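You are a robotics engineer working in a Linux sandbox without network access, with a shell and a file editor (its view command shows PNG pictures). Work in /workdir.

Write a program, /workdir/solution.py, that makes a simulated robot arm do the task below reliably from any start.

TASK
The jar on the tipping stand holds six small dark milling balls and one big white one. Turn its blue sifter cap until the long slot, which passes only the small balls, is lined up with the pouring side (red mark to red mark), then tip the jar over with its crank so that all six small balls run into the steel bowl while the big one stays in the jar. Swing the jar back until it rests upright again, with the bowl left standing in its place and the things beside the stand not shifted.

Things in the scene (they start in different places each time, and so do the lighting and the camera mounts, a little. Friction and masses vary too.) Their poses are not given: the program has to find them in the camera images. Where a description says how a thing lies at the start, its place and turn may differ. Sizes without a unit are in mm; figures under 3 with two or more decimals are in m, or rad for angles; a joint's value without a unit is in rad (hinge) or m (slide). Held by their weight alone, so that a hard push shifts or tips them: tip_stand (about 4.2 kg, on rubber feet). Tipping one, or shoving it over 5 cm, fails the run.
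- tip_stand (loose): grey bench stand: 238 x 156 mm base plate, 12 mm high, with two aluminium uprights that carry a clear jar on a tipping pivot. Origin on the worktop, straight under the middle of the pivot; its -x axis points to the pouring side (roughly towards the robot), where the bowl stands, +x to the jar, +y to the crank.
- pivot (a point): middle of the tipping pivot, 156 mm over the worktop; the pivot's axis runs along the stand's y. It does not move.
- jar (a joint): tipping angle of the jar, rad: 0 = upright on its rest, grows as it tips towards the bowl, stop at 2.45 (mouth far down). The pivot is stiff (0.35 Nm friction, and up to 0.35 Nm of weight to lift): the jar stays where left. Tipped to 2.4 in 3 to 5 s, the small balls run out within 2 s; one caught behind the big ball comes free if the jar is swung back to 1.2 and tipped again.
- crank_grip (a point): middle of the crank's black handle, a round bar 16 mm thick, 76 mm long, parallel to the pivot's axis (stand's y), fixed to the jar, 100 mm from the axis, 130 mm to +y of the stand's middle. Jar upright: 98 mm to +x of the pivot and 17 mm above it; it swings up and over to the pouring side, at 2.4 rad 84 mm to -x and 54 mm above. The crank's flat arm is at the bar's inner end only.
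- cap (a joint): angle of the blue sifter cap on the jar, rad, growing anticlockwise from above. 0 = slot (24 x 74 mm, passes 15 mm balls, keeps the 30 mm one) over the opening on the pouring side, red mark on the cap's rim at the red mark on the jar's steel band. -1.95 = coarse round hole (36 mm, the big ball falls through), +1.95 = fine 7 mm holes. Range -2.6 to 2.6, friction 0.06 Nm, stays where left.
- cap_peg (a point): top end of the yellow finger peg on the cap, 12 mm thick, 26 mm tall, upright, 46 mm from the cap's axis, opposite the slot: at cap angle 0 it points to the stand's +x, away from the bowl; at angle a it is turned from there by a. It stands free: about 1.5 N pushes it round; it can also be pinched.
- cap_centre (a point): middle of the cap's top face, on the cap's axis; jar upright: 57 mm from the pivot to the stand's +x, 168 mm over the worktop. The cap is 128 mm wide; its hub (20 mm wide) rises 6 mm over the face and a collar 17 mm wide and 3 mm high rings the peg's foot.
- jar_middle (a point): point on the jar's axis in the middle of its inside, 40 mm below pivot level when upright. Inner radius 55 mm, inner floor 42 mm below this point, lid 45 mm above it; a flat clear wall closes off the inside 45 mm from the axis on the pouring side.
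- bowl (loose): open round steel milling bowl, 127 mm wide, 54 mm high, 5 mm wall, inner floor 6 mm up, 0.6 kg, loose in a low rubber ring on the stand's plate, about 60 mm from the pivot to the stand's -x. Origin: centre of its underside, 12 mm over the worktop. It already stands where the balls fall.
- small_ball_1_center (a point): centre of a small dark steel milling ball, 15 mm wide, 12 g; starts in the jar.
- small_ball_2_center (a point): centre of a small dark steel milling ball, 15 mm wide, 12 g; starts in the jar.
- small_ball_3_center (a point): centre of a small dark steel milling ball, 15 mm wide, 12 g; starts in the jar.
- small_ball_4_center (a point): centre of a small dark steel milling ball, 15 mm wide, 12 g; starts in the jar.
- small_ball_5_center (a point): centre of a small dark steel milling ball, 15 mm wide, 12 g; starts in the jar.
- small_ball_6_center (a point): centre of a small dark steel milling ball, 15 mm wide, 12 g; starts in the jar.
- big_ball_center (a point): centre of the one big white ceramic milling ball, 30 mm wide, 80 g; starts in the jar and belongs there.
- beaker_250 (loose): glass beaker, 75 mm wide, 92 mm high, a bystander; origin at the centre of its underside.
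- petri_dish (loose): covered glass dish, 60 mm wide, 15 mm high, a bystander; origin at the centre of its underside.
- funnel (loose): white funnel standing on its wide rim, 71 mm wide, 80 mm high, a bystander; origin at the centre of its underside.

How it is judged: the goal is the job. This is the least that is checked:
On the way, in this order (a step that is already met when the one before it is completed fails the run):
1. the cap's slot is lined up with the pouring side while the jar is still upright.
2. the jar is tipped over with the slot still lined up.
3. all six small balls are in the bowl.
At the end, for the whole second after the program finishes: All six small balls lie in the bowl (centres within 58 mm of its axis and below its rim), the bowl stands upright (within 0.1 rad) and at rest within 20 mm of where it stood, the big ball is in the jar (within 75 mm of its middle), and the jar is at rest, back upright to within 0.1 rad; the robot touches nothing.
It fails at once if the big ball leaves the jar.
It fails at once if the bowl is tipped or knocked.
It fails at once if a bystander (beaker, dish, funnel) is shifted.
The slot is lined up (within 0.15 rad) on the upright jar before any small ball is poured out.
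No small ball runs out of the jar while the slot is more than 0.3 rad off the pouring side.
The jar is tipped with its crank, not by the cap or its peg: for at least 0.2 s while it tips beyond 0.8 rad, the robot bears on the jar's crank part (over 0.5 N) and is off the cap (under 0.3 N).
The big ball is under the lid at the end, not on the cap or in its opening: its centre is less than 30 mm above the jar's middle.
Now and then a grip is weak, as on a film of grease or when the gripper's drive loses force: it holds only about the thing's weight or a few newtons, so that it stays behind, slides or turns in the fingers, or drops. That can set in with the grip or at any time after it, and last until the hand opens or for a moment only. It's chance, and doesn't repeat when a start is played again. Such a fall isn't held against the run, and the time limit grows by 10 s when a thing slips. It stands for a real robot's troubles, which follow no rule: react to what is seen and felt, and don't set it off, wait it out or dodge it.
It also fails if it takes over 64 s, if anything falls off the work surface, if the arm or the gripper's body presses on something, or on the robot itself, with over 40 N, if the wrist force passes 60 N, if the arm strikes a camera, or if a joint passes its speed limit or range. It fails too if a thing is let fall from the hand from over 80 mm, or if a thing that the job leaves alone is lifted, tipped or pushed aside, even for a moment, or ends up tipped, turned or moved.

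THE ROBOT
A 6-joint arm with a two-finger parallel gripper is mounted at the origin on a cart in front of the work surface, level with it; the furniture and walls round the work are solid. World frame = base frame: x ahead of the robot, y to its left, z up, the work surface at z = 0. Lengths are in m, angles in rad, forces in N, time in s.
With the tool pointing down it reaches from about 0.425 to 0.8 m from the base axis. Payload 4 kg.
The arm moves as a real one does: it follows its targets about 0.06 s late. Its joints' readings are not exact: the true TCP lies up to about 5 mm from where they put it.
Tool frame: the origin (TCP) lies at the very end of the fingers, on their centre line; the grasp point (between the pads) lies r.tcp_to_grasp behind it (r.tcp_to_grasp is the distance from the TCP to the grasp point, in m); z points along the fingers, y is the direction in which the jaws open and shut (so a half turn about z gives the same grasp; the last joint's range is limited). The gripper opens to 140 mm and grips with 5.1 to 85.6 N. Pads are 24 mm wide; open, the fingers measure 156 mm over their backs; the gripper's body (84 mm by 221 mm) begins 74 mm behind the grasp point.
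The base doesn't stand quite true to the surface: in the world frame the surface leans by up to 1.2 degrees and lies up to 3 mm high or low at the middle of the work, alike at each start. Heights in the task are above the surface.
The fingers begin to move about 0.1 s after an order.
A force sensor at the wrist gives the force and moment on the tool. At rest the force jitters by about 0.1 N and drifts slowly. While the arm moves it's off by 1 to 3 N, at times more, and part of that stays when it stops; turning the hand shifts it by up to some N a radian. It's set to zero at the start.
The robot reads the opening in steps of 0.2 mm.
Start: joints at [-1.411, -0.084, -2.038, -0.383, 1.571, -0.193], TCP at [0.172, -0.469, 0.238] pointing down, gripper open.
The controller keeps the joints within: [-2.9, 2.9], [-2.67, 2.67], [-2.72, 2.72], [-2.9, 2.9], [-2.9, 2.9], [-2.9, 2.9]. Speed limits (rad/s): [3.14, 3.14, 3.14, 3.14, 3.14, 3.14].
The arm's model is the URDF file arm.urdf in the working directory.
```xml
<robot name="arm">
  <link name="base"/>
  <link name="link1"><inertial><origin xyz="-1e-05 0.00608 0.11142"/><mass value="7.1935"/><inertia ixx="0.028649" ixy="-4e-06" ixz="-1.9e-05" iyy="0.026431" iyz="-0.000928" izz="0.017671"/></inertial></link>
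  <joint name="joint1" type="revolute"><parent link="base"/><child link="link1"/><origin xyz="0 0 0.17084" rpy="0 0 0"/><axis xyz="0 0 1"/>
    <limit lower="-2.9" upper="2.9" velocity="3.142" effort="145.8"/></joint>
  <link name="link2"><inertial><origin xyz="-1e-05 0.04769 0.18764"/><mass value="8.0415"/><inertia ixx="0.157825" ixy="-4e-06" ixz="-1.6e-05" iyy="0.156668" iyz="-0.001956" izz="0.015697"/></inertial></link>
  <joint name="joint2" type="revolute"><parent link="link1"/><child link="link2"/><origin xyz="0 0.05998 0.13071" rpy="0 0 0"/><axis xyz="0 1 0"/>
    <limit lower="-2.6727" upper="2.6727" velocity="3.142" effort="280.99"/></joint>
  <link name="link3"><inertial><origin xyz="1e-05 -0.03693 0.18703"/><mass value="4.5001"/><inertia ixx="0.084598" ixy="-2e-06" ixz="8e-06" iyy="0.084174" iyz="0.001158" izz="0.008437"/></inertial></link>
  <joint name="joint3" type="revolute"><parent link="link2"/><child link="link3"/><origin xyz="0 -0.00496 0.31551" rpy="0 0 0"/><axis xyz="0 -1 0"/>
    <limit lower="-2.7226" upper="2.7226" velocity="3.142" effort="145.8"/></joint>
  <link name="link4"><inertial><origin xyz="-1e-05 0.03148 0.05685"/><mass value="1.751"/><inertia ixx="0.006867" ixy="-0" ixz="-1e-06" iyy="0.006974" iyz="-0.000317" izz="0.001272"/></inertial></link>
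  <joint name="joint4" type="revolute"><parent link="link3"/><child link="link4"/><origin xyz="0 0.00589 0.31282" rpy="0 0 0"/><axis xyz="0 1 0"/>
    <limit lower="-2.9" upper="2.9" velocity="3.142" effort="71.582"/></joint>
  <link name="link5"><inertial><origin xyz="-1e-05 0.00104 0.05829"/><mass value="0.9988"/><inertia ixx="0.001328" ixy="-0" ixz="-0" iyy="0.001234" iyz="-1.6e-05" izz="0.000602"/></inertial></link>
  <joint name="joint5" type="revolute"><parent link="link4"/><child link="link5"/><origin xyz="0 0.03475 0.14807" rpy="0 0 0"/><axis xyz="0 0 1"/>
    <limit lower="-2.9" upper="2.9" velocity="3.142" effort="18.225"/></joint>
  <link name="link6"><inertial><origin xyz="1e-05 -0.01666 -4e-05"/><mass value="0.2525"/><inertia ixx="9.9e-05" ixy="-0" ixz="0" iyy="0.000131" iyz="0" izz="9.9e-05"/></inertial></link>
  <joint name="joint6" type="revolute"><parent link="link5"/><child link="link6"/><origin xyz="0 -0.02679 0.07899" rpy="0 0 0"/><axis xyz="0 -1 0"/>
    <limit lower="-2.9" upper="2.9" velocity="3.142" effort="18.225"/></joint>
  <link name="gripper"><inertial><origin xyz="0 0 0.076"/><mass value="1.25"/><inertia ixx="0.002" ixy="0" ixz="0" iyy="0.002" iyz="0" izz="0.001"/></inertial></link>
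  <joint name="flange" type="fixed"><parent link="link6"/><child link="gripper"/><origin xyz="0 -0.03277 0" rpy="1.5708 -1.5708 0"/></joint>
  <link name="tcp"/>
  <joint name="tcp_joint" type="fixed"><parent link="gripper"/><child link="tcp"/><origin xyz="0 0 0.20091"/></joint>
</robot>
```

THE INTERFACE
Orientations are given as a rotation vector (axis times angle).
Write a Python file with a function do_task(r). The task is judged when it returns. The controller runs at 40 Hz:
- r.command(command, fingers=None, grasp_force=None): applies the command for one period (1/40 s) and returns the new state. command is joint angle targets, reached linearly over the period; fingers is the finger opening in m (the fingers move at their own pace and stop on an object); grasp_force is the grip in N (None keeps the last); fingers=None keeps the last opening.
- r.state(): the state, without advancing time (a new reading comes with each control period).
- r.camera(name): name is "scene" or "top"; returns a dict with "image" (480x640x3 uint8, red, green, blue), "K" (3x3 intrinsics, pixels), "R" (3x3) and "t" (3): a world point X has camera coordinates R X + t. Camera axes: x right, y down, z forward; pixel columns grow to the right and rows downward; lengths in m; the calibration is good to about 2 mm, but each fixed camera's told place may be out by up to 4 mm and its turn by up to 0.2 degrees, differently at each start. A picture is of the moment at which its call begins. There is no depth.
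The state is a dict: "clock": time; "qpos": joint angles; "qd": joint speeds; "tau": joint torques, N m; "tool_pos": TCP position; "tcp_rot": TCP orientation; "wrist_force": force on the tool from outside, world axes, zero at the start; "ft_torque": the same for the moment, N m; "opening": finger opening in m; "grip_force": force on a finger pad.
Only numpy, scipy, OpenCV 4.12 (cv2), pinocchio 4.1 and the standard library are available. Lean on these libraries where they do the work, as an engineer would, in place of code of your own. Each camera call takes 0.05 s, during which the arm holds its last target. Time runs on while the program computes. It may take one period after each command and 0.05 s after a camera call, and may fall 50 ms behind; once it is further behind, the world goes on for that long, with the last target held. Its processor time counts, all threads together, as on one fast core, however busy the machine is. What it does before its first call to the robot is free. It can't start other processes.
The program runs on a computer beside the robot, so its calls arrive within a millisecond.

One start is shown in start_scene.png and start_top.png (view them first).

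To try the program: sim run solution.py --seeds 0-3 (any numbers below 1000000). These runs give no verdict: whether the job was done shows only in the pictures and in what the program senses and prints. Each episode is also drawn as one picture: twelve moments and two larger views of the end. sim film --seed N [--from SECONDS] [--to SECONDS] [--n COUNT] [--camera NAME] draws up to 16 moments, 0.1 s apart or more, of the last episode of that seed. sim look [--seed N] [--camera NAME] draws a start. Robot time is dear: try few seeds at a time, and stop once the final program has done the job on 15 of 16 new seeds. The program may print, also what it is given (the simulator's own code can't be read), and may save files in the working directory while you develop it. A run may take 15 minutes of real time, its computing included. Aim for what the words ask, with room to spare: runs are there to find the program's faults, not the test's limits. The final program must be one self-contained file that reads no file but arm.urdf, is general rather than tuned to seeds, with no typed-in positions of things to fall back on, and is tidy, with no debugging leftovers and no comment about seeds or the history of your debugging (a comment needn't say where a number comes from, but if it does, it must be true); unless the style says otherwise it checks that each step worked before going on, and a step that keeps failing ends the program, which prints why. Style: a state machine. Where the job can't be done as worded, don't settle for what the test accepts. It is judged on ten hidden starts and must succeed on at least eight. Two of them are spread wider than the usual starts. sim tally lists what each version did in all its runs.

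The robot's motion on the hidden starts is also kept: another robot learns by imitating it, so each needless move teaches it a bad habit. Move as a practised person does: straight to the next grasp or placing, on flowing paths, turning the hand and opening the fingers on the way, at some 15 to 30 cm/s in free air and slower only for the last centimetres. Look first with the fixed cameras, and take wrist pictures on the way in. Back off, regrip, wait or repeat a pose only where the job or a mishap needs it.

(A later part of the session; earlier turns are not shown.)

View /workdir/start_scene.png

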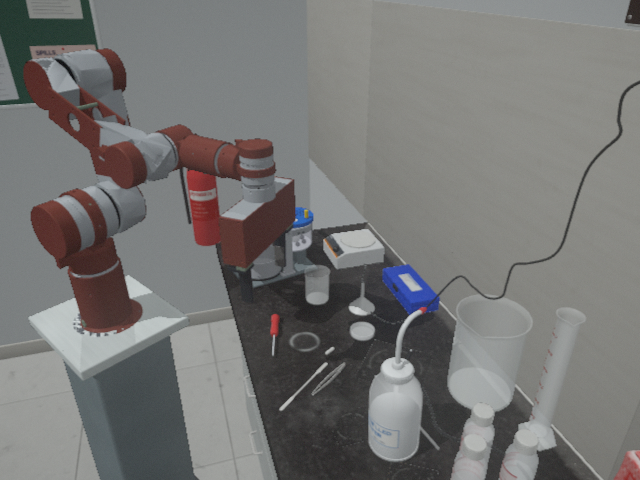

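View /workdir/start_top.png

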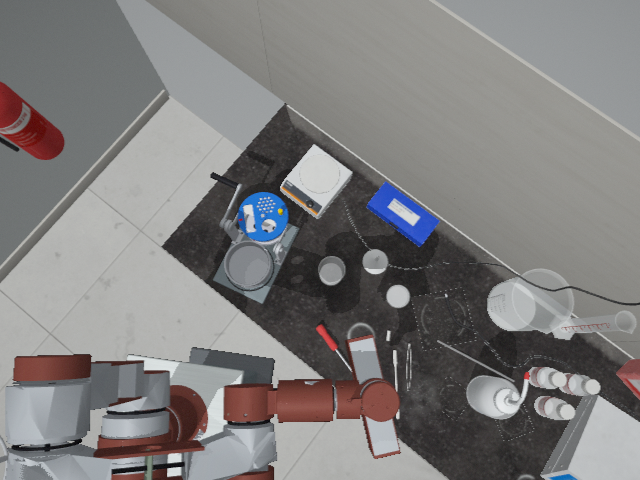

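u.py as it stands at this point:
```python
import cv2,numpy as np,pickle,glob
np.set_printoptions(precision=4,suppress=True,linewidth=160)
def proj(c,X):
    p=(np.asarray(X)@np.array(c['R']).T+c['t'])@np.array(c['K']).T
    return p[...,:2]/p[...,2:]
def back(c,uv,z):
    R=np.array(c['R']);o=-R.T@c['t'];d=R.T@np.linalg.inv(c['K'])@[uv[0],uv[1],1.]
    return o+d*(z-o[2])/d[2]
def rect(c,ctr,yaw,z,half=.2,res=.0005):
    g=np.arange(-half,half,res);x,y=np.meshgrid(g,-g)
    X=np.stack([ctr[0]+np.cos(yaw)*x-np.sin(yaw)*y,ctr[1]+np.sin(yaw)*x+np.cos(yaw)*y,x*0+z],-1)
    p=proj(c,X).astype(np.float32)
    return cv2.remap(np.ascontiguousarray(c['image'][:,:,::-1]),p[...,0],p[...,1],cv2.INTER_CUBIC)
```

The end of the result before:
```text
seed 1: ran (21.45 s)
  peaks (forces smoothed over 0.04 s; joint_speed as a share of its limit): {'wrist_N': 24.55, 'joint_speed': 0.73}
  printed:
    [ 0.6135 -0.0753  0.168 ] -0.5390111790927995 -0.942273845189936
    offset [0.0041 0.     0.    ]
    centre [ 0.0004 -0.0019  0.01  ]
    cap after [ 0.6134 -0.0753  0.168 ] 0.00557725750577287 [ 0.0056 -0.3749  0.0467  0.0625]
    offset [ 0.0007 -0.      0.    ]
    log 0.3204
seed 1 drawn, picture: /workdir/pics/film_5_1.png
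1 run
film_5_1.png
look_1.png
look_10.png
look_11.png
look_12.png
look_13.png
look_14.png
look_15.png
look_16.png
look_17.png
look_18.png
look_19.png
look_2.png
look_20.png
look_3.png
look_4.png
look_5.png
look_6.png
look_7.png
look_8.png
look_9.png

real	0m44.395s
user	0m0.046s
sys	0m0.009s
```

View /workdir/pics/film_5_1.png

```bash
cd /workdir; cat > lg.py <<'E'
from u import *
import sys,pinocchio as pin
log,shots,S=pickle.load(open(f'data/r_{sys.argv[1]}.pkl','rb'))
if S is None:S=np.eye(3)
m=pin.buildModelFromUrdf('arm.urdf');d=m.createData();f=m.getFrameId('tcp')
np.set_printoptions(precision=1,suppress=True,linewidth=200,floatmode='fixed')
k=int(sys.argv[2]);a=float(sys.argv[3]) if len(sys.argv)>3 else 0;b=float(sys.argv[4]) if len(sys.argv)>4 else 99
for l in log[::k]:
    if not a<=l['clock']<=b:continue
    pin.framesForwardKinematics(m,d,l['cmd']);p=d.oMf[f].translation
    print('%.2f'%l['clock'],l['tag'][:7],S.T@p*1e3,'e',S.T@(l['tool_pos']-p)*1e3,'F',S.T@l['wrist_force'],'M',S.T@l['ft_torque']*10,'o %.1f g %.1f'%(l['opening']*1e3,l['grip_force']),('%.2f'%l['t'],str(l['off']*1e3)) if 't' in l else '')
E
python3 lg.py 0.3204 4
```

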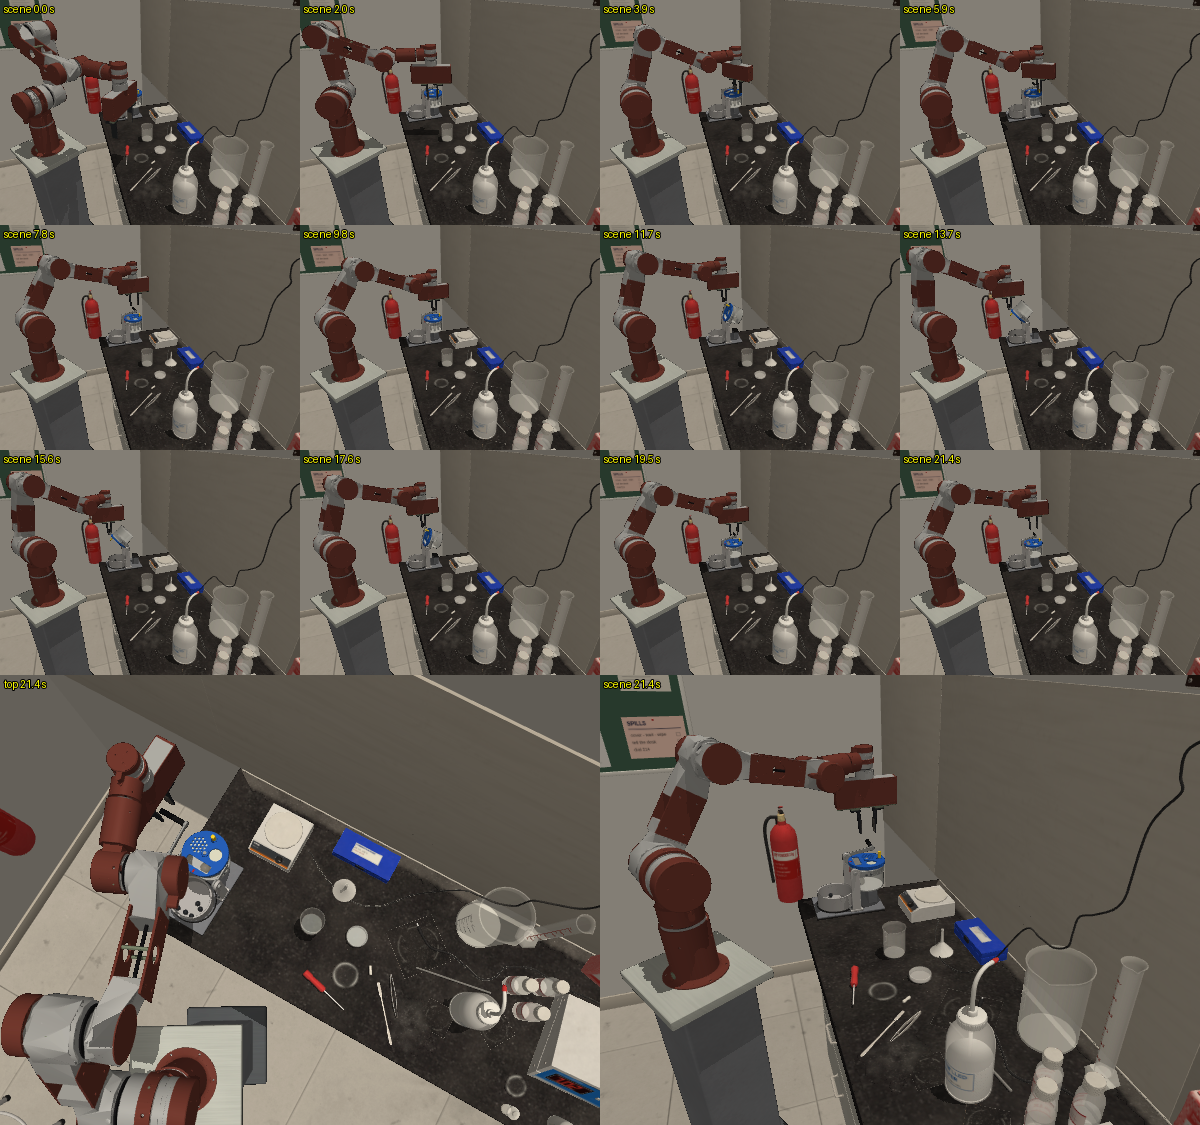

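```text
0.07 go [ 385.7 -310.7  232.6] e [-0.0 -0.0 -0.0] F [ 0.0 -0.0 -0.0] M [-0.1 -0.0 -0.0] o 140.5 g 0.0 
0.17 go [ 385.8 -310.5  232.6] e [-2.5  3.0 -4.9] F [-0.2  2.3 -1.4] M [ 0.8 -0.1  0.1] o 138.9 g 0.0 
0.28 go [ 386.2 -309.5  232.6] e [-2.2  1.2 -3.2] F [0.5 0.1 0.9] M [-0.6 -0.3  0.0] o 121.5 g 0.0 
0.38 go [ 387.1 -307.3  232.6] e [-1.9 -0.4 -2.1] F [-0.7 -0.2 -0.7] M [-0.3  0.3 -0.1] o 99.9 g 0.0 
0.47 go [ 388.7 -303.2  232.7] e [-1.6 -2.2 -0.7] F [-0.3  0.1  0.5] M [-0.5  0.1 -0.1] o 77.7 g 0.0 
0.57 go [ 391.2 -296.8  232.7] e [-1.7 -3.7 -0.2] F [-0.1  0.3  0.6] M [-0.4  0.2  0.0] o 55.3 g 0.0 
0.68 go [ 394.7 -287.9  232.8] e [-2.0 -5.1 -0.1] F [-0.6 -0.4 -0.6] M [-0.3  0.2  0.0] o 46.2 g 0.0 
0.78 go [ 399.3 -276.3  232.9] e [-2.5 -6.6  0.1] F [-0.5  0.0 -1.1] M [-0.4  0.2  0.0] o 45.1 g 0.0 
0.88 go [ 405.0 -261.9  233.1] e [-3.1 -7.9  0.0] F [-0.5 -0.5 -0.2] M [-0.4  0.3  0.1] o 45.1 g 0.0 
0.97 go [ 411.8 -244.6  233.3] e [-3.6 -9.3  0.1] F [ 0.5 -0.2 -0.2] M [-0.4  0.2  0.0] o 44.9 g 0.0 
1.07 go [ 419.5 -224.9  233.5] e [ -4.1 -10.6   0.2] F [-1.3 -0.4  0.4] M [-0.3  0.1  0.0] o 44.9 g 0.0 
1.18 go [ 428.2 -202.9  233.7] e [ -4.6 -11.7   0.2] F [-1.2 -1.2 -1.4] M [-0.3  0.1 -0.0] o 44.9 g 0.0 
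1.27 go [ 437.6 -179.1  233.9] e [ -4.9 -12.6   0.3] F [-0.4  0.7  0.8] M [-0.3  0.2  0.1] o 44.9 g 0.0 
1.38 go [ 447.5 -153.9  234.2] e [ -5.3 -13.1   0.3] F [0.2 0.9 0.7] M [-0.2  0.1 -0.0] o 44.9 g 0.0 
1.48 go [ 457.7 -128.0  234.5] e [ -6.1 -13.0  -0.1] F [-0.3  1.2  0.1] M [-0.0  0.2  0.0] o 44.9 g 0.0 
1.57 go [ 468.0 -101.9  234.7] e [ -6.2 -13.0  -0.0] F [-1.2  0.7 -1.2] M [-0.1  0.2  0.0] o 44.9 g 0.0 
1.68 go [478.3 -75.8 235.0] e [ -6.2 -13.0  -0.0] F [-2.0 -0.3  0.4] M [-0.1  0.2 -0.0] o 44.9 g 0.0 
1.77 go [488.6 -49.7 235.3] e [ -6.3 -12.9  -0.1] F [-1.6 -0.4 -0.2] M [-0.1  0.3 -0.0] o 44.9 g 0.0 
1.88 go [498.9 -23.6 235.6] e [ -6.3 -12.8  -0.2] F [-0.9  0.7  2.0] M [-0.1  0.3 -0.0] o 44.9 g 0.0 
1.98 go [509.2   2.4 235.8] e [ -6.4 -12.8  -0.3] F [-0.9  0.3  0.4] M [-0.1  0.4 -0.1] o 44.9 g 0.0 
2.08 go [519.5  28.5 236.1] e [ -6.5 -12.8  -0.4] F [ 0.1  0.7 -0.1] M [-0.0  0.3 -0.2] o 44.9 g 0.0 
2.17 go [529.7  54.6 236.4] e [ -6.6 -12.8  -0.6] F [ 0.1  2.2 -0.5] M [-0.0  0.4 -0.1] o 44.9 g 0.0 
2.27 go [540.0  80.7 236.6] e [ -6.3 -12.9  -0.5] F [0.4 1.0 1.0] M [-0.1  0.5 -0.1] o 44.9 g 0.0 
2.38 go [550.2 106.5 236.9] e [ -6.1 -12.6  -0.5] F [-0.9  0.5  1.1] M [ 0.1  0.4 -0.1] o 44.9 g 0.0 
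2.48 go [560.0 131.3 237.2] e [ -6.1 -12.0  -0.8] F [-0.7  0.0 -0.5] M [ 0.2  0.4 -0.1] o 44.9 g 0.0 
2.58 go [569.2 154.8 237.4] e [ -5.8 -11.1  -1.1] F [-1.2  1.3 -0.5] M [ 0.2  0.4 -0.2] o 44.9 g 0.0 
2.67 go [577.7 176.2 237.3] e [-5.4 -9.9 -1.0] F [-0.1  0.4  1.1] M [ 0.4  0.3 -0.1] o 44.9 g 0.0 
2.77 go [585.2 195.3 235.2] e [-4.7 -8.4  0.5] F [-1.1  0.0  1.4] M [ 0.3  0.4 -0.1] o 44.9 g 0.0 
2.88 go [590.4 208.6 225.7] e [-2.8 -4.1  6.4] F [-0.9  1.5  1.4] M [ 1.0  0.1 -0.1] o 44.9 g 0.0 
2.98 go [591.9 212.2 211.5] e [-1.0  1.5  7.4] F [-1.0  1.1  0.2] M [ 1.4 -0.0  0.0] o 44.9 g 0.0 
3.08 go [592.1 212.9 199.8] e [-1.7  1.2  3.3] F [-0.7 -0.6 -1.3] M [-0.1  0.5 -0.0] o 44.9 g 0.0 
3.17 go [592.2 213.1 190.9] e [-1.5  1.2  2.1] F [-0.4 -0.1 -0.3] M [ 0.1  0.4 -0.0] o 44.9 g 0.0 
3.27 go [592.2 213.1 184.8] e [-1.0  1.1  1.6] F [-0.5  0.3 -0.6] M [-0.1  0.4 -0.1] o 44.9 g 0.0 
3.38 go [592.2 213.1 180.9] e [-0.6  1.0  1.2] F [-0.9 -0.0 -0.3] M [ 0.1  0.4 -0.1] o 44.9 g 0.0 
3.48 go [592.2 213.1 178.9] e [-0.3  0.6  0.7] F [-0.6  0.2  0.0] M [-0.1  0.5 -0.1] o 44.9 g 0.0 
3.58 go [592.2 213.1 178.1] e [-0.1  0.4  0.4] F [-0.6  0.4 -0.3] M [-0.1  0.4 -0.2] o 44.9 g 0.0 
3.67 go [592.2 213.1 178.0] e [0.1 0.2 0.3] F [-0.6  0.2 -0.2] M [ 0.1  0.4 -0.0] o 44.9 g 0.0 
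3.77 pinch [592.2 213.1 178.0] e [0.2 0.1 0.4] F [-0.7  0.4 -0.2] M [ 0.1  0.4 -0.2] o 44.9 g 0.0 
3.88 pinch [592.2 213.1 178.0] e [0.1 0.1 0.3] F [-0.8  0.5 -0.3] M [ 0.1  0.4 -0.1] o 43.3 g 0.0 
3.98 pinch [592.2 213.1 178.0] e [0.1 0.0 0.2] F [-0.8  0.3 -0.2] M [ 0.1  0.5 -0.1] o 26.1 g 0.0 
4.08 pinch [592.7 212.5 178.0] e [ 0.9 -2.6  0.5] F [-0.2 -2.8  0.7] M [-3.9 -0.2 -0.3] o 11.6 g 6.0 
4.17 pinch [593.4 211.4 178.0] e [ 0.3 -1.3  0.4] F [-0.1 -3.5  2.2] M [-7.8 -0.9 -0.1] o 11.6 g 6.0 
4.28 pinch [594.0 210.6 178.0] e [ 0.2 -0.2  0.4] F [-0.5 -2.4  2.3] M [-5.7  0.2  0.1] o 11.6 g 6.0 
4.38 pinch [594.4 210.2 178.0] e [0.0 0.4 0.3] F [-1.4 -1.7  3.0] M [-3.9  1.8 -0.0] o 11.6 g 6.0 
4.47 pinch [594.5 209.9 178.0] e [-0.0  0.7  0.3] F [-1.7 -1.5  3.1] M [-3.0  2.3  0.0] o 11.6 g 6.0 
4.58 pinch [594.6 209.8 178.0] e [-0.1  0.8  0.3] F [-1.7 -1.0  3.4] M [-2.0  2.7  0.0] o 11.6 g 6.0 
4.67 pinch [594.6 209.8 178.0] e [-0.1  0.7  0.2] F [-1.8 -0.9  3.3] M [-1.3  2.6 -0.1] o 11.6 g 6.0 
4.78 pinch [594.6 209.8 178.0] e [-0.1  0.7  0.2] F [-1.9 -0.4  3.6] M [-0.7  2.7 -0.0] o 11.6 g 6.0 
4.88 pinch [594.6 209.8 178.0] e [-0.1  0.7  0.2] F [-1.8 -0.1  3.7] M [ 0.0  2.6 -0.1] o 11.6 g 6.0 
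4.97 pinch [594.6 209.8 178.0] e [-0.1  0.7  0.2] F [-1.8  0.1  3.8] M [ 1.0  2.7 -0.0] o 11.6 g 6.0 
5.17 turn [594.6 209.9 178.0] e [-0.1  0.6  0.2] F [-2.0  0.9  4.1] M [ 2.8  3.2 -0.1] o 11.3 g 20.0 
5.28 turn [595.0 210.3 178.0] e [-0.4  0.2  0.1] F [-2.8  1.1  4.8] M [ 3.0  5.2 -0.3] o 11.3 g 20.0 
5.38 turn [596.1 211.4 178.0] e [-0.7 -0.4  0.1] F [-3.5  1.6  4.7] M [ 5.0  6.6 -0.4] o 11.3 g 20.0 
5.47 turn [597.9 213.4 178.0] e [-1.0 -1.0  0.1] F [-3.3  1.5  5.0] M [ 4.5  6.3 -0.4] o 11.3 g 20.0 
5.58 turn [600.2 216.0 178.0] e [-1.1 -1.6  0.1] F [-2.4  1.7  5.2] M [ 3.8  5.8 -0.5] o 11.3 g 20.0 
5.67 turn [602.4 219.0 178.0] e [-0.9 -1.9  0.1] F [-2.8  1.4  5.3] M [ 3.3  5.7 -0.5] o 11.3 g 20.0 
5.78 turn [604.4 222.1 178.0] e [-0.6 -2.2  0.1] F [-2.8  1.0  5.1] M [ 2.6  5.1 -0.6] o 11.3 g 20.0 
5.88 turn [606.2 225.3 178.0] e [-0.5 -2.4  0.1] F [-2.3  0.6  5.3] M [ 2.3  4.4 -0.7] o 11.3 g 20.0 
5.97 turn [607.8 228.7 178.0] e [-0.2 -2.6  0.2] F [-2.8 -0.5  5.2] M [ 1.9  4.1 -0.7] o 11.3 g 20.0 
6.08 turn [609.1 232.1 178.0] e [-0.1 -2.8  0.1] F [-1.6 -0.4  6.5] M [ 0.9  4.7 -0.5] o 11.3 g 20.0 
6.17 turn [610.2 235.7 178.0] e [ 0.1 -2.9  0.1] F [-2.5 -0.3  6.1] M [ 0.9  5.1 -0.6] o 11.3 g 20.0 
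6.28 turn [610.9 239.3 178.0] e [ 0.4 -3.1  0.2] F [-1.8 -0.2  5.9] M [ 0.6  3.7 -0.6] o 11.3 g 20.0 
6.38 turn [611.4 242.8 178.0] e [ 0.6 -3.2  0.2] F [-2.7 -0.6  5.6] M [-0.4  4.2 -0.5] o 11.3 g 20.0 
6.47 turn [611.6 245.7 178.0] e [ 0.8 -2.9  0.2] F [-0.9 -0.8  5.1] M [-1.0  3.5 -0.3] o 11.3 g 20.0 
6.58 turn [611.6 247.6 178.0] e [ 0.9 -2.3  0.2] F [-2.1 -0.7  6.2] M [-1.3  3.7 -0.3] o 11.3 g 20.0 
6.67 turn [611.6 248.3 178.0] e [ 1.0 -1.8  0.2] F [-1.3 -1.1  5.9] M [-1.1  2.8 -0.3] o 11.3 g 20.0 
6.78 turn [611.6 248.4 178.0] e [ 1.0 -1.5  0.2] F [-1.3 -0.8  5.8] M [-0.9  2.9 -0.4] o 11.3 g 20.0 
6.88 release [611.6 248.4 178.0] e [ 1.0 -1.5  0.2] F [-1.3 -0.7  5.9] M [-0.7  3.0 -0.3] o 11.3 g 20.0 
6.97 release [611.6 248.4 178.0] e [-0.5 -1.7 -2.2] F [-0.7  0.0 -0.8] M [-0.1  0.5 -0.0] o 25.1 g 0.0 
7.08 go [611.6 248.4 178.1] e [-0.2 -1.3 -1.5] F [ 0.0 -0.2  0.9] M [-0.0  0.1 -0.0] o 41.7 g 0.0 
7.17 go [611.6 248.6 181.5] e [-1.3 -1.2 -5.6] F [-0.7 -0.2 -1.2] M [-0.0  0.4  0.0] o 44.6 g 0.0 
7.28 go [611.5 252.0 192.2] e [ -1.8  -4.0 -11.0] F [ 0.1 -1.5 -2.4] M [-0.6  0.4 -0.0] o 44.9 g 0.0 
7.38 go [611.0 267.0 205.7] e [  0.3 -12.1  -8.4] F [-0.7 -3.4  0.2] M [-2.2  0.2 -0.0] o 44.9 g 0.0 
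7.47 go [610.1 292.6 213.2] e [  2.2 -16.5  -0.2] F [ 0.1 -1.6  3.2] M [-1.2  0.2  0.0] o 44.9 g 0.0 
7.58 go [609.2 320.8 214.8] e [  1.9 -15.5   3.5] F [-0.8 -0.6  1.2] M [ 0.2  0.4 -0.1] o 44.9 g 0.0 
7.67 go [608.3 348.9 212.4] e [  0.8 -15.2   3.5] F [ 0.7 -1.5  0.1] M [-0.0  0.5 -0.1] o 44.9 g 0.0 
7.78 go [607.4 375.0 203.3] e [  0.8 -13.1   8.3] F [-0.1 -0.7  1.8] M [ 0.2  0.4 -0.1] o 44.9 g 0.0 
7.88 go [607.1 383.0 181.1] e [ 0.3  2.4 17.4] F [-0.9  4.5  3.5] M [3.9 0.2 0.1] o 44.9 g 0.0 
7.97 go [607.1 383.4 165.1] e [-2.2  1.8  5.6] F [-0.6  0.6 -1.9] M [-0.1  0.5 -0.1] o 44.9 g 0.0 
8.07 go [607.1 383.4 158.1] e [-2.4 -0.3 -1.4] F [-1.3 -0.2 -1.7] M [-0.5  0.4 -0.1] o 44.9 g 0.0 
8.18 go [607.1 383.4 157.1] e [-0.7  0.9 -0.1] F [-0.4  0.1 -0.0] M [ 0.0  0.4 -0.2] o 44.9 g 0.0 
8.43 pinch [607.1 383.4 157.1] e [0.5 0.4 1.1] F [-0.3 -0.1  0.4] M [-0.1  0.2 -0.1] o 44.9 g 0.0 
8.53 pinch [607.1 383.4 157.1] e [0.2 0.1 0.5] F [-0.6 -0.1 -0.4] M [-0.1  0.4 -0.0] o 43.3 g 0.0 
8.62 pinch [607.1 383.4 157.1] e [0.2 0.1 0.5] F [-0.4 -0.0  0.2] M [-0.1  0.3 -0.1] o 26.1 g 0.0 
8.72 pinch [607.8 383.4 157.1] e [-0.0 -0.1  0.7] F [ 4.0  2.6 -1.9] M [ 6.3 -9.5  0.0] o 15.8 g 6.0 
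8.82 pinch [608.1 383.4 157.1] e [-0.1  0.0  0.5] F [-4.4 -2.0  2.6] M [-4.4  9.1 -0.1] o 15.8 g 6.0 
8.93 pinch [606.8 383.4 157.1] e [1.1 0.0 0.5] F [-0.0  0.3  1.8] M [ 0.8 -1.1 -0.0] o 15.8 g 6.0 
9.03 pinch [607.6 383.4 157.1] e [ 0.3 -0.1  0.6] F [ 3.3  2.2 -0.2] M [ 4.8 -7.5  0.0] o 15.8 g 6.0 
9.12 pinch [608.1 383.4 157.1] e [-0.1  0.0  0.5] F [-2.9 -1.0  2.9] M [-1.9  5.6 -0.1] o 15.8 g 6.0 
9.22 pinch [607.2 383.4 157.1] e [0.8 0.0 0.5] F [-1.3 -0.3  3.6] M [-0.5  2.6  0.1] o 15.8 g 6.0 
9.32 pinch [607.3 383.4 157.1] e [ 0.6 -0.0  0.5] F [1.5 1.3 2.3] M [ 2.9 -4.1 -0.1] o 15.8 g 6.0 
9.43 pinch [607.8 383.4 157.1] e [ 0.1 -0.0  0.5] F [1.0 1.2 2.1] M [ 2.7 -3.2  0.1] o 15.8 g 6.0 
9.53 pinch [607.9 383.4 157.1] e [0.1 0.0 0.5] F [-0.7  0.1  2.9] M [ 0.5  0.8 -0.1] o 15.8 g 6.0 
9.62 pinch [607.8 383.4 157.1] e [0.1 0.0 0.5] F [-0.8  0.1  3.4] M [ 0.3  1.1 -0.1] o 15.8 g 6.0 
9.72 tip [607.8 383.4 157.1] e [0.2 0.0 0.5] F [-1.0 -0.0  3.5] M [-0.2  1.7 -0.1] o 15.4 g 30.0 
9.82 tip [607.8 383.4 157.1] e [0.2 0.0 0.5] F [-1.6 -0.2  4.4] M [-0.5  2.7 -0.2] o 15.4 g 30.0 ('0.00', '[ 0.7 -0.0  0.0]')
9.93 tip [607.7 383.4 157.3] e [0.2 0.0 0.2] F [-1.5 -0.2  4.6] M [-0.2  2.3 -0.2] o 15.4 g 30.0 ('0.00', '[ 0.7 -0.0  0.0]')
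10.03 tip [607.6 383.4 158.3] e [ 0.3  0.0 -0.7] F [0.2 0.5 4.1] M [ 1.4 -1.1 -0.1] o 15.4 g 30.0 ('0.01', '[ 0.7 -0.0  0.0]')
10.12 tip [607.2 383.4 160.6] e [ 0.5 -0.2 -2.7] F [ 9.8  5.3 -3.3] M [ 11.4 -21.7   0.1] o 15.4 g 30.0 ('0.04', '[ 0.7 -0.0  0.0]')
10.22 tip [607.4 383.4 164.6] e [-0.1 -0.3 -4.7] F [11.3  6.1 -5.7] M [ 13.6 -24.9   0.5] o 15.4 g 30.0 ('0.07', '[ 1.8 -0.0  0.3]')
10.32 tip [606.6 383.4 170.0] e [-0.1 -0.4 -6.3] F [10.3  6.0 -5.8] M [ 14.1 -21.8   0.5] o 15.4 g 30.0 ('0.13', '[ 2.5 -0.0  0.5]')
10.43 tip [604.8 383.4 176.6] e [ 0.4 -0.4 -7.0] F [ 8.7  5.4 -5.6] M [ 12.1 -19.8   0.4] o 15.4 g 30.0 ('0.20', '[ 2.9 -0.0  0.6]')
10.53 tip [602.0 383.4 183.7] e [ 1.1 -0.4 -7.0] F [ 8.1  4.2 -5.8] M [ 10.6 -18.0   0.3] o 15.4 g 30.0 ('0.27', '[ 3.1 -0.0  0.7]')
10.62 tip [598.3 383.4 190.6] e [ 1.9 -0.5 -6.2] F [ 8.8  4.2 -6.2] M [  9.6 -17.9   0.3] o 15.4 g 30.0 ('0.35', '[ 3.1 -0.0  0.7]')
10.72 tip [594.1 383.4 197.3] e [ 2.7 -0.5 -5.4] F [ 8.3  3.9 -4.6] M [  9.3 -19.2   0.4] o 15.4 g 30.0 ('0.43', '[ 3.1 -0.0  0.7]')
10.82 tip [589.4 383.4 203.6] e [ 3.4 -0.6 -4.5] F [ 8.2  4.7 -3.4] M [  9.3 -21.0   0.5] o 15.4 g 30.0 ('0.51', '[ 3.1 -0.0  0.7]')
10.93 tip [584.2 383.4 209.6] e [ 4.2 -0.6 -3.6] F [10.1  4.3 -3.1] M [  9.6 -22.6   0.5] o 15.4 g 30.0 ('0.59', '[ 3.1 -0.0  0.7]')
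11.03 tip [578.6 383.4 215.1] e [ 4.8 -0.7 -2.7] F [ 9.9  3.6 -1.7] M [  9.4 -23.7   0.5] o 15.4 g 30.0 ('0.67', '[ 3.2 -0.0  0.7]')
11.12 tip [572.5 383.4 220.2] e [ 5.5 -0.7 -1.7] F [10.8  4.1 -1.3] M [  9.2 -24.8   0.6] o 15.4 g 30.0 ('0.75', '[ 3.2 -0.0  0.8]')
11.22 tip [566.1 383.4 224.9] e [ 6.2 -0.7 -0.8] F [10.8  4.1  0.3] M [  8.9 -25.7   0.5] o 15.4 g 30.0 ('0.82', '[ 3.3 -0.0  0.9]')
11.32 tip [559.4 383.4 229.0] e [ 6.7 -0.8  0.2] F [10.6  4.4  1.3] M [  8.4 -26.2   0.4] o 15.4 g 30.0 ('0.90', '[ 3.4 -0.0  1.1]')
11.43 tip [552.4 383.4 232.7] e [ 7.3 -0.8  1.2] F [11.5  3.3  1.8] M [  7.9 -26.7   0.6] o 15.4 g 30.0 ('0.98', '[ 3.4 -0.0  1.2]')
11.53 tip [545.2 383.4 235.8] e [ 7.8 -0.8  2.2] F [11.9  2.7  3.3] M [  7.3 -26.9   0.5] o 15.4 g 30.0 ('1.06', '[ 3.5 -0.0  1.5]')
11.62 tip [537.7 383.4 238.4] e [ 8.1 -1.0  2.7] F [10.8  2.0  4.0] M [  5.7 -25.6   0.3] o 15.4 g 30.0 ('1.14', '[ 3.6 -0.0  1.8]')
11.72 tip [530.1 383.4 240.3] e [ 7.9 -1.1  3.0] F [10.3  1.7  4.5] M [  5.5 -23.9   0.1] o 15.4 g 30.0 ('1.22', '[ 3.6 -0.0  1.9]')
11.82 tip [522.3 383.4 241.4] e [ 7.7 -1.2  3.2] F [9.4 2.3 4.6] M [  4.5 -22.3   0.1] o 15.4 g 30.0 ('1.30', '[ 3.7 -0.0  1.9]')
11.93 tip [514.4 383.4 241.9] e [ 7.6 -1.2  3.4] F [9.1 1.7 4.8] M [  3.7 -20.8   0.2] o 15.4 g 30.0 ('1.38', '[ 3.7 -0.0  2.0]')
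12.03 tip [506.5 383.4 241.8] e [ 7.4 -1.2  3.6] F [9.1 1.4 4.2] M [  3.0 -19.6   0.1] o 15.4 g 30.0 ('1.46', '[ 3.7 -0.0  2.0]')
12.12 tip [498.6 383.4 241.0] e [ 7.3 -1.3  3.7] F [8.1 1.4 3.4] M [  2.4 -18.5   0.1] o 15.4 g 30.0 ('1.54', '[ 3.7 -0.0  2.0]')
12.22 tip [490.9 383.4 239.6] e [ 7.1 -1.3  3.9] F [6.6 1.2 4.6] M [  1.9 -17.4  -0.0] o 15.4 g 30.0 ('1.61', '[ 3.7 -0.0  2.0]')
12.32 tip [483.2 383.4 237.7] e [ 6.9 -1.3  4.1] F [7.7 0.4 3.0] M [  1.6 -16.8   0.2] o 15.4 g 30.0 ('1.69', '[ 3.7 -0.0  2.0]')
12.43 tip [475.8 383.4 235.1] e [ 6.6 -1.4  4.2] F [6.8 0.2 3.7] M [  1.3 -16.3   0.1] o 15.4 g 30.0 ('1.77', '[ 3.7 -0.0  2.0]')
12.53 tip [468.5 383.4 231.9] e [ 6.4 -1.4  4.4] F [6.2 0.3 3.2] M [  0.9 -15.7   0.1] o 15.4 g 30.0 ('1.85', '[ 3.7 -0.0  2.0]')
12.62 tip [461.6 383.4 228.2] e [ 6.1 -1.4  4.5] F [6.0 0.1 2.7] M [  0.4 -14.4   0.1] o 15.4 g 30.0 ('1.93', '[ 3.7 -0.0  2.0]')
12.72 tip [454.9 383.4 223.9] e [ 5.8 -1.4  4.6] F [ 5.1 -1.1  3.2] M [ -0.4 -12.8   0.1] o 15.4 g 30.0 ('2.01', '[ 3.7 -0.0  2.0]')
12.82 tip [448.6 383.4 219.1] e [ 5.6 -1.4  4.9] F [ 5.2 -0.5  2.8] M [ -0.8 -12.6   0.1] o 15.4 g 30.0 ('2.09', '[ 3.7 -0.0  2.0]')
12.93 tip [442.8 383.4 213.9] e [ 5.2 -1.3  5.2] F [ 4.0 -0.9  4.6] M [-2.7 -9.1  0.1] o 15.4 g 30.0 ('2.17', '[ 3.7 -0.0  2.0]')
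13.03 tip [437.8 383.4 208.7] e [ 4.2 -1.1  4.7] F [-0.1 -3.8  7.0] M [-7.9 -2.5  0.1] o 15.4 g 30.0 ('2.24', '[ 3.7 -0.0  2.0]')
13.12 tip [433.8 383.4 204.0] e [ 2.7 -1.0  3.5] F [-1.3 -3.4  6.9] M [-8.4  1.1  0.2] o 15.4 g 30.0 ('2.30', '[ 3.6 -0.0  2.0]')
13.22 tip [431.0 383.4 200.3] e [ 1.8 -0.9  2.6] F [-0.8 -3.7  6.4] M [-8.6  1.5  0.0] o 15.4 g 30.0 ('2.35', '[ 3.6 -0.0  2.0]')
13.32 tip [429.2 383.4 197.8] e [ 1.0 -0.9  1.7] F [-1.6 -3.6  5.6] M [-8.7  2.4  0.1] o 15.2 g 30.0 ('2.38', '[ 3.6 -0.0  2.0]')
13.43 tip [428.3 383.4 196.4] e [ 0.5 -0.9  1.1] F [-1.0 -4.0  5.2] M [-8.2  1.6  0.1] o 15.2 g 30.0 ('2.39', '[ 3.6 -0.0  2.0]')
13.53 tip [428.1 383.4 196.0] e [ 0.3 -0.9  0.8] F [-1.2 -3.7  5.3] M [-8.3  1.5  0.1] o 15.2 g 30.0 ('2.40', '[ 3.6 -0.0  2.0]')
13.72 pour [428.0 383.4 195.9] e [ 0.3 -0.9  0.8] F [-1.4 -3.9  5.5] M [-8.7  1.9  0.0] o 15.2 g 30.0 
13.82 pour [428.0 383.4 195.9] e [ 0.3 -0.9  0.8] F [-1.4 -3.9  5.5] M [-8.7  2.0  0.1] o 15.2 g 30.0 
13.93 pour [428.0 383.4 195.9] e [ 0.3 -0.9  0.8] F [-1.4 -3.9  5.5] M [-8.7  1.9  0.1] o 15.2 g 30.0 
14.03 pour [428.0 383.4 195.9] e [ 0.3 -0.9  0.8] F [-1.3 -3.9  5.5] M [-8.7  2.0 -0.1] o 15.2 g 30.0 
14.12 pour [428.0 383.4 195.9] e [ 0.3 -0.9  0.8] F [-1.4 -3.8  5.6] M [-8.8  1.9  0.0] o 15.2 g 30.0 
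14.32 pour [428.0 383.4 195.9] e [ 0.3 -0.9  0.8] F [-1.4 -3.9  5.6] M [-8.8  2.0  0.0] o 15.2 g 30.0 
14.43 pour [428.0 383.4 195.9] e [ 0.3 -0.9  0.8] F [-1.3 -3.9  5.5] M [-8.7  2.0  0.1] o 15.2 g 30.0 
14.53 pour [428.0 383.4 195.9] e [ 0.3 -0.9  0.8] F [-1.5 -3.9  5.5] M [-8.7  2.0  0.1] o 15.2 g 30.0 
14.62 pour [428.0 383.4 195.9] e [ 0.3 -0.9  0.8] F [-1.4 -3.9  5.5] M [-8.7  2.0 -0.0] o 15.2 g 30.0 
14.82 pour [428.0 383.4 195.9] e [ 0.3 -0.9  0.8] F [-1.4 -4.0  5.6] M [-8.7  2.0 -0.0] o 15.2 g 30.0 
14.93 pour [428.0 383.4 195.9] e [ 0.3 -0.9  0.8] F [-1.3 -3.9  5.6] M [-8.6  1.9  0.0] o 15.2 g 30.0 
15.03 pour [428.0 383.4 195.9] e [ 0.3 -0.9  0.8] F [-1.4 -3.9  5.5] M [-8.7  1.9  0.0] o 15.2 g 30.0 
15.12 pour [428.0 383.4 195.9] e [ 0.3 -0.9  0.8] F [-1.4 -3.9  5.6] M [-8.7  1.9  0.0] o 15.2 g 30.0 
15.22 pour [428.0 383.4 195.9] e [ 0.3 -0.9  0.8] F [-1.4 -3.9  5.5] M [-8.7  2.0  0.0] o 15.2 g 30.0 
15.43 pour [428.0 383.4 195.9] e [ 0.3 -0.9  0.8] F [-1.3 -3.9  5.6] M [-8.8  1.9  0.0] o 15.2 g 30.0 
15.53 pour [428.0 383.4 195.9] e [ 0.3 -0.9  0.8] F [-1.4 -3.9  5.5] M [-8.7  1.9  0.2] o 15.2 g 30.0 
15.62 pour [428.0 383.4 195.9] e [ 0.3 -0.9  0.8] F [-1.3 -3.9  5.4] M [-8.7  2.0  0.0] o 15.2 g 30.0 
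15.72 pour [428.0 383.4 195.9] e [ 0.3 -0.9  0.8] F [-1.3 -4.0  5.5] M [-8.7  1.9  0.0] o 15.2 g 30.0 
15.82 back [428.0 383.4 195.9] e [ 0.3 -0.9  0.8] F [-1.4 -3.9  5.5] M [-8.7  2.0  0.1] o 15.2 g 30.0 ('2.40', '[ 3.6 -0.0  2.0]')
15.93 back [428.9 383.4 197.3] e [-0.6 -0.9 -0.5] F [-1.4 -3.9  5.3] M [-8.6  1.8  0.0] o 15.2 g 30.0 ('2.38', '[ 3.6 -0.0  2.0]')
16.02 back [432.5 383.4 202.4] e [-4.3 -1.2 -5.4] F [-0.7 -2.6 -3.9] M [-4.8 -1.1 -0.1] o 15.2 g 30.0 ('2.32', '[ 3.6 -0.0  2.0]')
16.12 back [438.7 383.4 209.8] e [-7.3 -1.2 -8.3] F [-4.5 -4.4 -7.0] M [-7.6  9.2 -0.0] o 15.4 g 30.0 ('2.23', '[ 3.6 -0.0  2.0]')
16.23 back [445.8 383.4 216.8] e [-6.0 -0.9 -5.6] F [-7.5 -7.7 -1.3] M [-16.0  15.6   0.2] o 15.4 g 30.0 ('2.12', '[ 3.6 -0.0  2.0]')
16.32 back [453.6 383.4 223.0] e [-5.9 -0.7 -4.4] F [-8.0 -7.2  0.3] M [-16.4  17.8  -0.0] o 15.4 g 30.0 ('2.02', '[ 3.6 -0.0  2.0]')
16.43 back [462.0 383.4 228.5] e [-6.1 -0.3 -3.6] F [-7.0 -6.6  0.8] M [-13.9  16.6   0.0] o 15.4 g 30.0 ('1.92', '[ 3.6 -0.0  2.0]')
16.52 back [470.9 383.4 233.0] e [-6.2  0.0 -2.7] F [-7.4 -5.9  0.7] M [-11.8  15.9  -0.2] o 15.4 g 30.0 ('1.82', '[ 3.6 -0.0  2.0]')
16.62 back [480.2 383.4 236.7] e [-6.3  0.3 -2.0] F [-6.4 -4.7  1.7] M [-10.0  14.6  -0.2] o 15.4 g 30.0 ('1.73', '[ 3.6 -0.0  2.0]')
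16.73 back [489.8 383.4 239.4] e [-6.4  0.7 -1.3] F [-6.1 -3.1  0.9] M [-7.7 13.1 -0.3] o 15.4 g 30.0 ('1.62', '[ 3.6 -0.0  2.0]')
16.82 back [499.7 383.4 241.2] e [-6.5  0.9 -0.6] F [-5.7 -2.5  0.8] M [-6.4 12.4 -0.5] o 15.4 g 30.0 ('1.52', '[ 3.6 -0.0  2.0]')
16.93 back [509.6 383.4 241.9] e [-6.5  1.2  0.1] F [-4.5 -2.1  2.1] M [-5.0 11.8 -0.5] o 15.4 g 30.0 ('1.42', '[ 3.6 -0.0  2.0]')
17.02 back [519.6 383.4 241.7] e [-6.5  1.4  0.6] F [-4.3 -1.5  1.8] M [-3.6 10.7 -0.3] o 15.4 g 30.0 ('1.33', '[ 3.6 -0.0  2.0]')
17.12 back [527.9 383.4 240.7] e [-5.0  1.6  0.9] F [-3.9 -0.5  1.3] M [-1.6  9.4 -0.5] o 15.4 g 30.0 ('1.24', '[ 3.6 -0.0  2.0]')
17.23 back [531.6 383.4 240.1] e [-2.0  1.5  0.1] F [-1.8  1.5  0.4] M [ 2.6  5.5 -0.2] o 15.4 g 30.0 ('1.20', '[ 3.6 -0.0  2.0]')
17.43 back [532.0 383.4 240.0] e [-0.7  1.4 -0.2] F [-2.0  2.5 -0.1] M [ 6.1  5.3 -0.4] o 15.4 g 30.0 ('1.20', '[ 3.6 -0.0  2.0]')
17.52 back [533.6 383.4 239.7] e [-2.3  1.4  0.1] F [-3.0  3.0 -0.3] M [ 6.9  7.4 -0.4] o 15.4 g 30.0 ('1.18', '[ 3.6 -0.0  2.0]')
17.62 back [539.6 383.4 238.1] e [-5.4  1.4  1.2] F [-5.3  2.8 -1.0] M [ 6.3 10.1 -0.8] o 15.4 g 30.0 ('1.12', '[ 3.6 -0.0  2.0]')
17.73 back [548.8 383.4 235.1] e [-6.1  1.4  2.4] F [-4.4  5.1  0.2] M [ 8.3  9.7 -0.8] o 15.4 g 30.0 ('1.02', '[ 3.6 -0.0  2.0]')
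17.82 back [557.9 383.4 230.9] e [-5.4  1.3  2.9] F [-3.3  4.5  0.9] M [ 8.6  8.5 -0.5] o 15.4 g 30.0 ('0.93', '[ 3.6 -0.0  2.0]')
17.93 back [566.5 383.4 225.9] e [-5.2  1.0  2.9] F [-3.5  4.3  1.2] M [ 8.4  8.7 -0.3] o 15.4 g 30.0 ('0.82', '[ 3.6 -0.0  2.0]')
18.02 back [574.6 383.4 220.1] e [-4.7  0.7  3.0] F [-3.7  4.2  0.7] M [ 8.3  8.9 -0.5] o 15.4 g 30.0 ('0.72', '[ 3.6 -0.0  2.0]')
18.12 back [582.1 383.4 213.5] e [-4.4  0.4  3.0] F [-3.9  3.3  1.1] M [ 7.4  9.8 -0.3] o 15.4 g 30.0 ('0.62', '[ 3.6 -0.0  2.0]')
18.23 back [588.9 383.4 206.1] e [-4.0  0.2  3.1] F [-4.6  2.6  1.3] M [ 6.6 10.6 -0.4] o 15.4 g 30.0 ('0.53', '[ 3.6 -0.0  2.0]')
18.32 back [594.9 383.4 198.2] e [-3.6  0.0  3.3] F [-4.5  3.3  1.0] M [ 6.0 11.4 -0.4] o 15.4 g 30.0 ('0.42', '[ 3.6 -0.0  2.0]')
18.43 back [600.1 383.4 189.6] e [-3.2  0.0  3.4] F [-5.2  2.5  1.3] M [ 5.7 12.3 -0.4] o 15.4 g 30.0 ('0.33', '[ 3.6 -0.0  2.0]')
18.52 back [604.5 383.4 180.6] e [-2.8  0.1  3.5] F [-6.2  2.3  2.2] M [ 5.4 13.7 -0.5] o 15.4 g 30.0 ('0.22', '[ 3.6 -0.0  2.0]')
18.62 back [607.8 383.4 171.2] e [-2.5  0.1  3.5] F [-6.8  1.7  1.6] M [ 4.8 16.2 -0.5] o 15.4 g 30.0 ('0.13', '[ 3.6 -0.0  1.9]')
18.73 back [609.6 383.4 163.0] e [-1.9  0.2  2.1] F [-7.5  1.0  2.1] M [ 4.0 19.4 -0.4] o 15.4 g 30.0 ('0.04', '[ 3.3 -0.0  1.9]')
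18.82 back [608.8 383.4 159.0] e [1.4 0.6 3.2] F [-17.4  -4.0  18.1] M [-9.9 38.9 -1.4] o 15.4 g 30.0 ('0.00', '[ 1.7 -0.0  1.6]')
18.93 release [607.5 383.4 158.5] e [2.8 0.7 3.4] F [-11.2  -1.6  16.8] M [-3.7 24.2 -1.4] o 15.4 g 30.0 
19.02 release [607.5 383.4 158.5] e [ 2.8 -0.2  3.1] F [-1.1  0.4  2.2] M [0.5 0.9 0.1] o 17.0 g 0.0 
19.12 release [607.5 383.4 158.5] e [ 1.9 -3.4 -1.5] F [ 0.1 -1.5 -1.6] M [-1.2  0.0 -0.0] o 34.2 g 0.0 
19.23 release [607.5 383.4 158.7] e [ 1.6 -1.6 -0.4] F [-0.1  0.5  1.0] M [ 0.6  0.4 -0.1] o 43.7 g 0.0 
19.32 release [607.5 383.4 161.8] e [ 0.5 -2.2 -4.3] F [ 0.2 -0.6 -1.0] M [-0.2  0.2  0.1] o 44.9 g 0.0 
19.43 release [607.5 383.4 169.4] e [-0.4 -1.7 -7.5] F [ 0.1 -0.0 -1.1] M [ 0.0  0.4 -0.1] o 44.9 g 0.0 
19.52 release [607.5 383.4 180.1] e [ 0.2 -0.7 -6.6] F [-0.1 -0.6 -0.7] M [-0.0  0.3 -0.1] o 44.9 g 0.0 
19.62 release [607.5 383.4 191.2] e [ 0.7 -0.1 -4.5] F [-0.7 -0.3  0.4] M [-0.0  0.2 -0.1] o 44.9 g 0.0 
19.73 release [607.5 383.4 202.3] e [ 0.4  0.0 -4.7] F [-0.4 -0.2 -0.2] M [ 0.0  0.4 -0.0] o 44.9 g 0.0 
19.82 release [607.5 383.4 211.9] e [ 0.2 -0.0 -3.8] F [ 0.7 -0.2  0.2] M [-0.1  0.3 -0.1] o 44.9 g 0.0 
19.93 release [607.5 383.4 217.2] e [ 0.7  0.3 -0.3] F [-0.3 -0.4  0.5] M [ 0.0  0.4 -0.1] o 44.9 g 0.0 
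20.02 release [607.5 383.4 218.4] e [0.5 0.2 1.1] F [-0.3 -0.1  0.4] M [ 0.0  0.3 -0.0] o 44.9 g 0.0
```

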